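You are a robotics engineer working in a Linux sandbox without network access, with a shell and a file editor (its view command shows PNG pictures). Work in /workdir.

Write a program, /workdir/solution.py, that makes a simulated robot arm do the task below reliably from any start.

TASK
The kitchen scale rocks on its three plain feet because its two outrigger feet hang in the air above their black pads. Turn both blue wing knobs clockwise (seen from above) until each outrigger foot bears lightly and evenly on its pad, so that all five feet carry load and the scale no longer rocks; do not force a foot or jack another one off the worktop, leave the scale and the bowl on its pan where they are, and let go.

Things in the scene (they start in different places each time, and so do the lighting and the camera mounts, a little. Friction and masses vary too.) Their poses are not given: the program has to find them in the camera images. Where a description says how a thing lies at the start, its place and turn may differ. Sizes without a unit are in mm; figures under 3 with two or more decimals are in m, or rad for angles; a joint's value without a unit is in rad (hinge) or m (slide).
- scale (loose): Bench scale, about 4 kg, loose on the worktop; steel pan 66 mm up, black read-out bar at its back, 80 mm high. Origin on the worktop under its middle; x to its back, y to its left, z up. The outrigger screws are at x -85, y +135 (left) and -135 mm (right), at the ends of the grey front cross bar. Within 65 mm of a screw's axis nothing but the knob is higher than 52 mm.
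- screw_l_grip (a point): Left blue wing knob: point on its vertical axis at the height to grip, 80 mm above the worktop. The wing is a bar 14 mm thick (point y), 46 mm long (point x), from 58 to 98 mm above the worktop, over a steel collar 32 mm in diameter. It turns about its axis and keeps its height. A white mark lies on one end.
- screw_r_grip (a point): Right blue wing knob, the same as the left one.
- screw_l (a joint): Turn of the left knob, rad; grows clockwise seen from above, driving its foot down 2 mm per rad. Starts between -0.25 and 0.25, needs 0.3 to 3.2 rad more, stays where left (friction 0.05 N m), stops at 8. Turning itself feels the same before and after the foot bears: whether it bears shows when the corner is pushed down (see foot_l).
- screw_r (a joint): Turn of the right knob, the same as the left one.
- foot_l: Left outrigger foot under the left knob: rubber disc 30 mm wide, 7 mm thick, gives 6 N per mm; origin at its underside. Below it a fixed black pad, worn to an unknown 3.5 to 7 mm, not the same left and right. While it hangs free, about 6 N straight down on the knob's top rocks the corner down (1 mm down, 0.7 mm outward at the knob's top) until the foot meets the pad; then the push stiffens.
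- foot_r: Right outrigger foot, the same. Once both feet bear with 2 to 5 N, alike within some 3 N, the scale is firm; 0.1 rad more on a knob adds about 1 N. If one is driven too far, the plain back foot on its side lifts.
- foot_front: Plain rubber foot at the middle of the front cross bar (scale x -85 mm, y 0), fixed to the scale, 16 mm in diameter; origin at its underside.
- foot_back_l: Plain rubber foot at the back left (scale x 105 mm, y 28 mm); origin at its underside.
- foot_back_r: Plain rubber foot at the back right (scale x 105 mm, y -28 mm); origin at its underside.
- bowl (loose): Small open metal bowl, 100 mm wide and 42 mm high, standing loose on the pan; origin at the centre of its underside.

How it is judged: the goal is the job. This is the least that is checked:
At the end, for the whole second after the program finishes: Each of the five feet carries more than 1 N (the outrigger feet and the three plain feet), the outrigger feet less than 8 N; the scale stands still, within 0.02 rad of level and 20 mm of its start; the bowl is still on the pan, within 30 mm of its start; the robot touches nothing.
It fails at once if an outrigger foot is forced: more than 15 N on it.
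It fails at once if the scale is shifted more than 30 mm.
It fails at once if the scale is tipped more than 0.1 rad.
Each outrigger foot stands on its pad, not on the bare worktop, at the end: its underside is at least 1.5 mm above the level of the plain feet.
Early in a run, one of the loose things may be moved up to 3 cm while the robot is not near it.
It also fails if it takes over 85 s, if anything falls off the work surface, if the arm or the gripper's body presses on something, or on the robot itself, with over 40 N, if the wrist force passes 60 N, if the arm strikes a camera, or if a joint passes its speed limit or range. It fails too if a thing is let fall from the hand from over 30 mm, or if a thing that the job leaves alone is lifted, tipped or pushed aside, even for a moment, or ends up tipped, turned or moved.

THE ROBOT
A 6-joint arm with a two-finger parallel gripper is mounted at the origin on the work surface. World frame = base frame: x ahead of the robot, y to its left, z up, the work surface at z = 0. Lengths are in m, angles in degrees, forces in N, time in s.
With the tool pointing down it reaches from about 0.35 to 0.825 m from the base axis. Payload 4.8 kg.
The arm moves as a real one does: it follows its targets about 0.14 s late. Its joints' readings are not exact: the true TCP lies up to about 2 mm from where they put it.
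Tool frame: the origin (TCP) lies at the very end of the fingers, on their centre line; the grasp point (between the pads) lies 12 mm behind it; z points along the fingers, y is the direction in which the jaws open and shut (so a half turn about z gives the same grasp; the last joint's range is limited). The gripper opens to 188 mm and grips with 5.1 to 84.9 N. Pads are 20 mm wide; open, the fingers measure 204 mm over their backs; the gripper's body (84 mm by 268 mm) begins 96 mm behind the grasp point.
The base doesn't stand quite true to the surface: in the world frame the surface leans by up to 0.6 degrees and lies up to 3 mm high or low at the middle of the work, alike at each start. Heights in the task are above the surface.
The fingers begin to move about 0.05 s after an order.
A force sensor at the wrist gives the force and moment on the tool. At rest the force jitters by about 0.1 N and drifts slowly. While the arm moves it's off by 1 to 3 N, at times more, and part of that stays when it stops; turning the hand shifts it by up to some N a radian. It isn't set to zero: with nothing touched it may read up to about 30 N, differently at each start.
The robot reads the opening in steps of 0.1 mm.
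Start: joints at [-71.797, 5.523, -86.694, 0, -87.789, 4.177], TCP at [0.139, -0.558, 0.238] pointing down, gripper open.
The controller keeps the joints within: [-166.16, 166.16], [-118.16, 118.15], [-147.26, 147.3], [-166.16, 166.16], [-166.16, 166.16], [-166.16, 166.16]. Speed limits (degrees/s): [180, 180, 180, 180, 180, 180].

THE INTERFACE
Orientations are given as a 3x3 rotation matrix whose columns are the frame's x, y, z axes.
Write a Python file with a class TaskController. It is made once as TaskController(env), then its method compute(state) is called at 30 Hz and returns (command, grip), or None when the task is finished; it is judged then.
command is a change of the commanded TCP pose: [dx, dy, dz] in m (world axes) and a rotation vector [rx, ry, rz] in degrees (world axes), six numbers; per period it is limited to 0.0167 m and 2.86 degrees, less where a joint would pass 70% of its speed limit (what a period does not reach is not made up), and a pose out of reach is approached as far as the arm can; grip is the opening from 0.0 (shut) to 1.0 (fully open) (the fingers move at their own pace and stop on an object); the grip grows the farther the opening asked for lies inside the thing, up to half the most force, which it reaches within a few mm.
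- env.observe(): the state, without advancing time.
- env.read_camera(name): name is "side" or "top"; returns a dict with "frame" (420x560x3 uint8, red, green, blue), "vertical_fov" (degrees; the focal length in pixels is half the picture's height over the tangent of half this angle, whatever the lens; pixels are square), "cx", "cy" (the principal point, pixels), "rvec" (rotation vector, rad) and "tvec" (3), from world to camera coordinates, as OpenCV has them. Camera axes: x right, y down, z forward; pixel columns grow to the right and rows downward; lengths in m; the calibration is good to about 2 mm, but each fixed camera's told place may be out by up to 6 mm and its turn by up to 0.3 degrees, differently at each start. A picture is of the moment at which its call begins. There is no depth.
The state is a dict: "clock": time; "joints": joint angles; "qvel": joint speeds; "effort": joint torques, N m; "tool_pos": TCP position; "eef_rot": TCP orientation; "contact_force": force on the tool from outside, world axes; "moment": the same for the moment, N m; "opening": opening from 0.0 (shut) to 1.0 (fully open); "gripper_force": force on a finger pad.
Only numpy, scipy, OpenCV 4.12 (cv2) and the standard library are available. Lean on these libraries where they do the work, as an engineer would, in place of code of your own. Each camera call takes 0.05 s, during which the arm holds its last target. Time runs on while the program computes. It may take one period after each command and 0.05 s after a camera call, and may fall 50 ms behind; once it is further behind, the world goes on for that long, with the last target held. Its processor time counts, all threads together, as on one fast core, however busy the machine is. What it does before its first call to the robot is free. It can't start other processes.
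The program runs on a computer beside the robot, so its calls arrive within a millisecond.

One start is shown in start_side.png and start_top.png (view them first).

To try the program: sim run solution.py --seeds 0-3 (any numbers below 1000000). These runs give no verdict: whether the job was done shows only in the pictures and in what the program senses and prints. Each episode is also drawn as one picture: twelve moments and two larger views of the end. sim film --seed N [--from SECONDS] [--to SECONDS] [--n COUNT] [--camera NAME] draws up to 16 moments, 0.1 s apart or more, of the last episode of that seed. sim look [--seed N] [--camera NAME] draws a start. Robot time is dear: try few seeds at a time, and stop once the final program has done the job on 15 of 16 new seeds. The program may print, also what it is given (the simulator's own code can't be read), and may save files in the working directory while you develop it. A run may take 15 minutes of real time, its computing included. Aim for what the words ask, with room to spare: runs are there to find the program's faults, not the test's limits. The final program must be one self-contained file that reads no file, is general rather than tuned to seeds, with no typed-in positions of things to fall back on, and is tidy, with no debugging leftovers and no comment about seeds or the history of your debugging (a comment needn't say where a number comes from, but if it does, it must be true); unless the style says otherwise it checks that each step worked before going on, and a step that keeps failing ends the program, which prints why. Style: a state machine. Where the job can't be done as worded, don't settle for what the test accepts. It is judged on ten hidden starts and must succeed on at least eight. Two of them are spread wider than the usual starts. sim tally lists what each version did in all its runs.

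View /workdir/start_side.png

View /workdir/start_top.png

```bash
cd /workdir; ls -la; sim --help; sim run --help; sim look --help; sim film --help; nproc; python3 -c "import cv2,scipy,matplotlib;print(1)"
```

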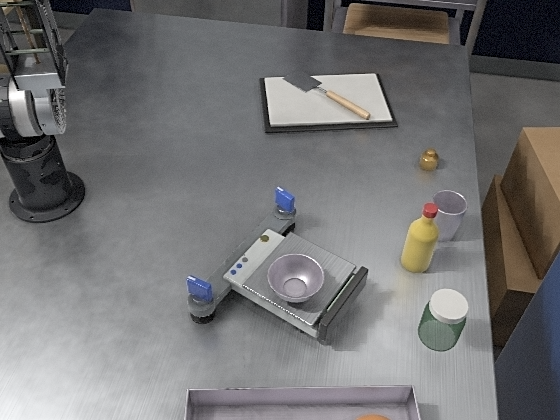

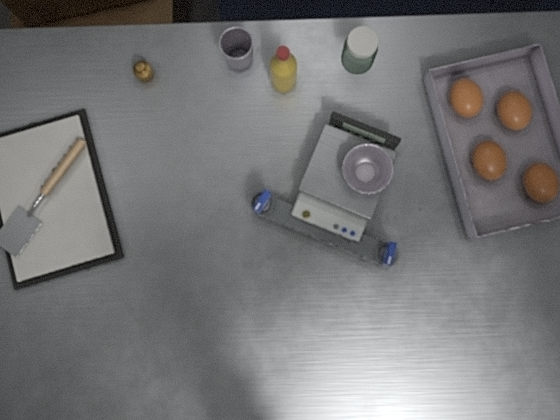

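```text
total 664
drwxr-xr-x  3 agent agent   4096 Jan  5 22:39 .
drwxr-xr-x 23 root  root    4096 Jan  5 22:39 ..
drwxr-xr-x  2 agent agent   4096 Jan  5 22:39 pics
-rw-r--r--  1 agent agent 343791 Jan  1  1970 start_side.png
-rw-r--r--  1 agent agent 322983 Jan  1  1970 start_top.png
usage: sim [-h] {run,look,film,tally} ...

positional arguments:
  {run,look,film,tally}

options:
  -h, --help            show this help message and exit
usage: sim run [-h] [--seeds SEEDS] [--film] program

positional arguments:
  program

options:
  -h, --help     show this help message and exit
  --seeds SEEDS
  --film
usage: sim look [-h] [--seed SEED] [--camera CAMERA]

options:
  -h, --help       show this help message and exit
  --seed SEED
  --camera CAMERA
usage: sim film [-h] [--seed SEED] [--from START] [--to STOP] [--n N]
                [--camera CAMERA]

options:
  -h, --help       show this help message and exit
  --seed SEED
  --from START
  --to STOP
  --n N
  --camera CAMERA
4
Traceback (most recent call last):
  File "<string>", line 1, in <module>
    import cv2,scipy,matplotlib;print(1)
    ^^^^^^^^^^^^^^^^^^^^^^^^^^^
ModuleNotFoundError: No module named 'matplotlib'
```

```bash
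cd /workdir; mkdir -p dev; cat > dev/cap.py <<'E'
import numpy as np, pickle, time
class TaskController:
    def __init__(s, env): s.env=env; s.n=0
    def compute(s, st):
        d={k:[s.env.read_camera(k) for _ in range(4)] for k in ('top','side')}
        d['st']=st
        print(st); 
        for k in ('top','side'): print({a:b for a,b in d[k][0].items() if a!='frame'})
        pickle.dump(d,open('cap_%d.pkl'%(abs(d['top'][0]['tvec'][0])*1e6),'wb'))
        return None
E
sim run dev/cap.py --seeds 0-3; ls . pics; sim tally
```

```text
seed 0: ran (1.7 s)
  peaks (forces smoothed over 0.04 s; joint_speed as a share of its limit): {'wrist_N': 0.07, 'joint_speed': 0.0}
  printed:
    {'clock': 0.0, 'joints': array([-71.84102049,   5.80131233, -86.70228376,   0.26568401,
           -87.56064777,   4.19147579]), 'qvel': array([ 0.02962717, -0.0117791 , -0.02257839, -0.01253331, -0.03239927,
            0.00311242]), 'effort': array([ 5.32995044e-02, -2.24637298e+01,  2.57931955e+01, -1.22786962e+00,
            4.21344692e-02,  4.41418817e-03]), 'tool_pos': array([ 0.14096738, -0.55871346,  0.23535719]), 'eef_rot': array([[ 0.24118044, -0.97047183,  0.0040528 ],
           [-0.9704792 , -0.24117179,  0.00250882],
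           [-0.00145732, -0.00453824, -0.99998864]]), 'contact_force': array([  9.33014353,  18.25144245, -30.59150839]), 'moment': array([ 0.62748819, -0.02210904,  0.17898556]), 'gripper_force': 0.0, 'opening': 0.9998724489795918}
    {'vertical_fov': 40.059434410109304, 'cx': 273.7214494417001, 'cy': 206.90404047690228, 'rvec': array([ 2.13029751, -2.14621542,  0.16881454]), 'tvec': array([-0.02521327,  0.55010386,  1.13049186])}
    {'vertical_fov': 40.26309106422118, 'cx': 273.7119739905717, 'cy': 210.54548879625423, 'rvec': array([ 2.35410971,  0.15605046, -0.06030409]), 'tvec': array([-0.53736677, -0.01741772,  1.25765515])}
seed 1: ran (1.7 s)
  peaks (forces smoothed over 0.04 s; joint_speed as a share of its limit): {'wrist_N': 0.07, 'joint_speed': 0.0}
  printed:
    {'clock': 0.0, 'joints': array([-71.84015629,   5.80210432, -86.70348896,   0.2648238 ,
           -87.56040364,   4.19376164]), 'qvel': array([ 0.00114581,  0.00829827, -0.01650381,  0.00289396,  0.04685548,
            0.03904936]), 'effort': array([ 5.56538824e-02, -2.24779667e+01,  2.57985690e+01, -1.22625727e+00,
            5.41318556e-02,  1.01817704e-02]), 'tool_pos': array([ 0.14096843, -0.55870663,  0.23533874]), 'eef_rot': array([[ 0.24115694, -0.97047777,  0.00402898],
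           [-0.97048499, -0.24114822,  0.00253328],
           [-0.00148692, -0.00452098, -0.99998867]]), 'contact_force': array([  2.80604791, -17.17225665,  -7.88229931]), 'moment': array([ 0.04961618, -0.01504856,  0.06158364]), 'gripper_force': 0.0, 'opening': 0.9998724489795918}
    {'vertical_fov': 40.059434410109304, 'cx': 273.7214494417001, 'cy': 206.90404047690228, 'rvec': array([ 2.10938262, -2.15321256,  0.17233278]), 'tvec': array([-0.00316148,  0.54618075,  1.14951924])}
    {'vertical_fov': 40.26309106422118, 'cx': 273.7119739905717, 'cy': 210.54548879625423, 'rvec': array([ 2.36872941,  0.11411009, -0.07860918]), 'tvec': array([-0.53740729,  0.00792883,  1.2585025 ])}
seed 2: ran (1.7 s)
  peaks (forces smoothed over 0.04 s; joint_speed as a share of its limit): {'wrist_N': 0.07, 'joint_speed': 0.0}
  printed:
    {'clock': 0.0, 'joints': array([-71.83899308,   5.8021339 , -86.70293314,   0.26560342,
           -87.56134387,   4.19445496]), 'qvel': array([-0.00399028, -0.01741644,  0.0448578 ,  0.01946825,  0.02689878,
           -0.02717215]), 'effort': array([ 5.33385071e-02, -2.24875369e+01,  2.57927712e+01, -1.22808606e+00,
            4.31196156e-02, -7.74927591e-03]), 'tool_pos': array([ 0.14098383, -0.55870003,  0.23534296]), 'eef_rot': array([[ 0.24116441, -0.97047587,  0.00403959],
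           [-0.97048312, -0.24115562,  0.00254447],
           [-0.00149517, -0.00453399, -0.9999886 ]]), 'contact_force': array([ -0.69473957,  -6.73064211, -26.19229481]), 'moment': array([ 0.11442242, -0.40166117,  0.10128729]), 'gripper_force': 0.0, 'opening': 0.9998724489795918}
    {'vertical_fov': 40.059434410109304, 'cx': 273.7214494417001, 'cy': 206.90404047690228, 'rvec': array([ 2.16448089, -2.12913313,  0.19917791]), 'tvec': array([-0.03693709,  0.55234357,  1.1550087 ])}
    {'vertical_fov': 40.26309106422118, 'cx': 273.7119739905717, 'cy': 210.54548879625423, 'rvec': array([ 2.39398982,  0.14742811, -0.04657842]), 'tvec': array([-0.55019847, -0.02639847,  1.26405565])}
seed 3: ran (1.7 s)
  peaks (forces smoothed over 0.04 s; joint_speed as a share of its limit): {'wrist_N': 0.07, 'joint_speed': 0.0}
  printed:
    {'clock': 0.0, 'joints': array([-71.83983125,   5.80197841, -86.70379629,   0.26550521,
           -87.55924053,   4.19330628]), 'qvel': array([-0.01077306,  0.02161634,  0.02317406,  0.02766682, -0.0061937 ,
           -0.01750014]), 'effort': array([ 4.42515661e-02, -2.25036158e+01,  2.57903253e+01, -1.21590558e+00,
            4.82429138e-02, -1.48557138e-03]), 'tool_pos': array([ 0.14097744, -0.55870957,  0.23533652]), 'eef_rot': array([[ 0.24116959, -0.97047456,  0.00404559],
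           [-0.97048187, -0.2411609 ,  0.00252073],
           [-0.00147066, -0.00453409, -0.99998864]]), 'contact_force': array([ 8.54565324, -0.16770892,  0.53759844]), 'moment': array([-0.01250974, -0.10875265,  0.07457463]), 'gripper_force': 0.0, 'opening': 0.9998724489795918}
    {'vertical_fov': 40.059434410109304, 'cx': 273.7214494417001, 'cy': 206.90404047690228, 'rvec': array([ 2.17120899, -2.12293071,  0.12933707]), 'tvec': array([-0.01477813,  0.53032489,  1.17084649])}
    {'vertical_fov': 40.26309106422118, 'cx': 273.7119739905717, 'cy': 210.54548879625423, 'rvec': array([ 2.36793496,  0.1508446 , -0.05616617]), 'tvec': array([-0.52539273, -0.01314538,  1.23747406])}
4 run
.:
cap_14778.pkl
cap_25213.pkl
cap_3161.pkl
cap_36937.pkl
dev
pics
start_side.png
start_top.png

pics:
version 1, dev/cap.py: 4 runs, on seeds 0-3; peak wrist force 0 N, highest fall 0 mm, largest shift of a thing to be left alone 0 mm
The program as it stands hasn't run.
```

```bash
cd /workdir; mv cap_*.pkl dev/; cat > dev/view.py <<'E'
import pickle,glob,cv2,numpy as np
rows=[];full=[]
for f in sorted(glob.glob('dev/cap_*.pkl')):
    d=pickle.load(open(f,'rb')); row=[];fr=[]
    for k in ('top','side'):
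        im=np.mean([c['frame'] for c in d[k]],0).astype(np.uint8); fr.append(im)
        a=im.astype(float); b=a[...,2]-np.maximum(a[...,0],a[...,1])
        m=((b>35)&(b>0.25*a[...,2])).astype(np.uint8)
        n,l,s,c=cv2.connectedComponentsWithStats(m)
        print(f,k,[(s[i,4],c[i].round(0)) for i in range(1,n) if s[i,4]>8])
        idx=[i for i in np.argsort(-s[:,4]) if i and s[i,4]<600][:2]
        for i in idx:
            row.append(cv2.resize(cv2.getRectSubPix(im,(56,56),tuple(c[i].round())),None,fx=6,fy=6,interpolation=cv2.INTER_CUBIC))
    rows.append(np.hstack(row)); full.append(np.hstack(fr))
cv2.imwrite('dev/crops.png',np.vstack(rows)[...,::-1]);cv2.imwrite('dev/full.png',np.vstack(full)[...,::-1])
E
python3 dev/view.py
```

View /workdir/dev/crops.png

View /workdir/dev/full.png

```text
dev/cap_14778.pkl top [(np.int32(39), array([391., 198.])), (np.int32(27), array([257., 218.]))]
dev/cap_14778.pkl side [(np.int32(68), array([261., 185.])), (np.int32(94), array([266., 294.]))]
dev/cap_25213.pkl top [(np.int32(72), array([187., 198.])), (np.int32(69), array([314., 251.]))]
dev/cap_25213.pkl side []
dev/cap_3161.pkl top [(np.int32(129), array([356., 206.])), (np.int32(90), array([225., 235.]))]
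dev/cap_3161.pkl side [(np.int32(236), array([250., 178.])), (np.int32(127), array([262., 276.]))]
dev/cap_36937.pkl top [(np.int32(65), array([198., 222.])), (np.int32(79), array([332., 246.]))]
dev/cap_36937.pkl side [(np.int32(32), array([219., 242.]))]
Traceback (most recent call last):
  File "/workdir/dev/view.py", line 15, in <module>
    cv2.imwrite('dev/crops.png',np.vstack(rows)[...,::-1]);cv2.imwrite('dev/full.png',np.vstack(full)[...,::-1])
                                ~~~~~~~~~^^^^^^
ValueError: all the input array dimensions except for the concatenation axis must match exactly, but along dimension 1, the array at index 0 has size 1344 and the array at index 1 has size 672
```

```text
The path /workdir/dev/crops.png does not exist. Please provide a valid path.
```

```text
The path /workdir/dev/full.png does not exist. Please provide a valid path.
```

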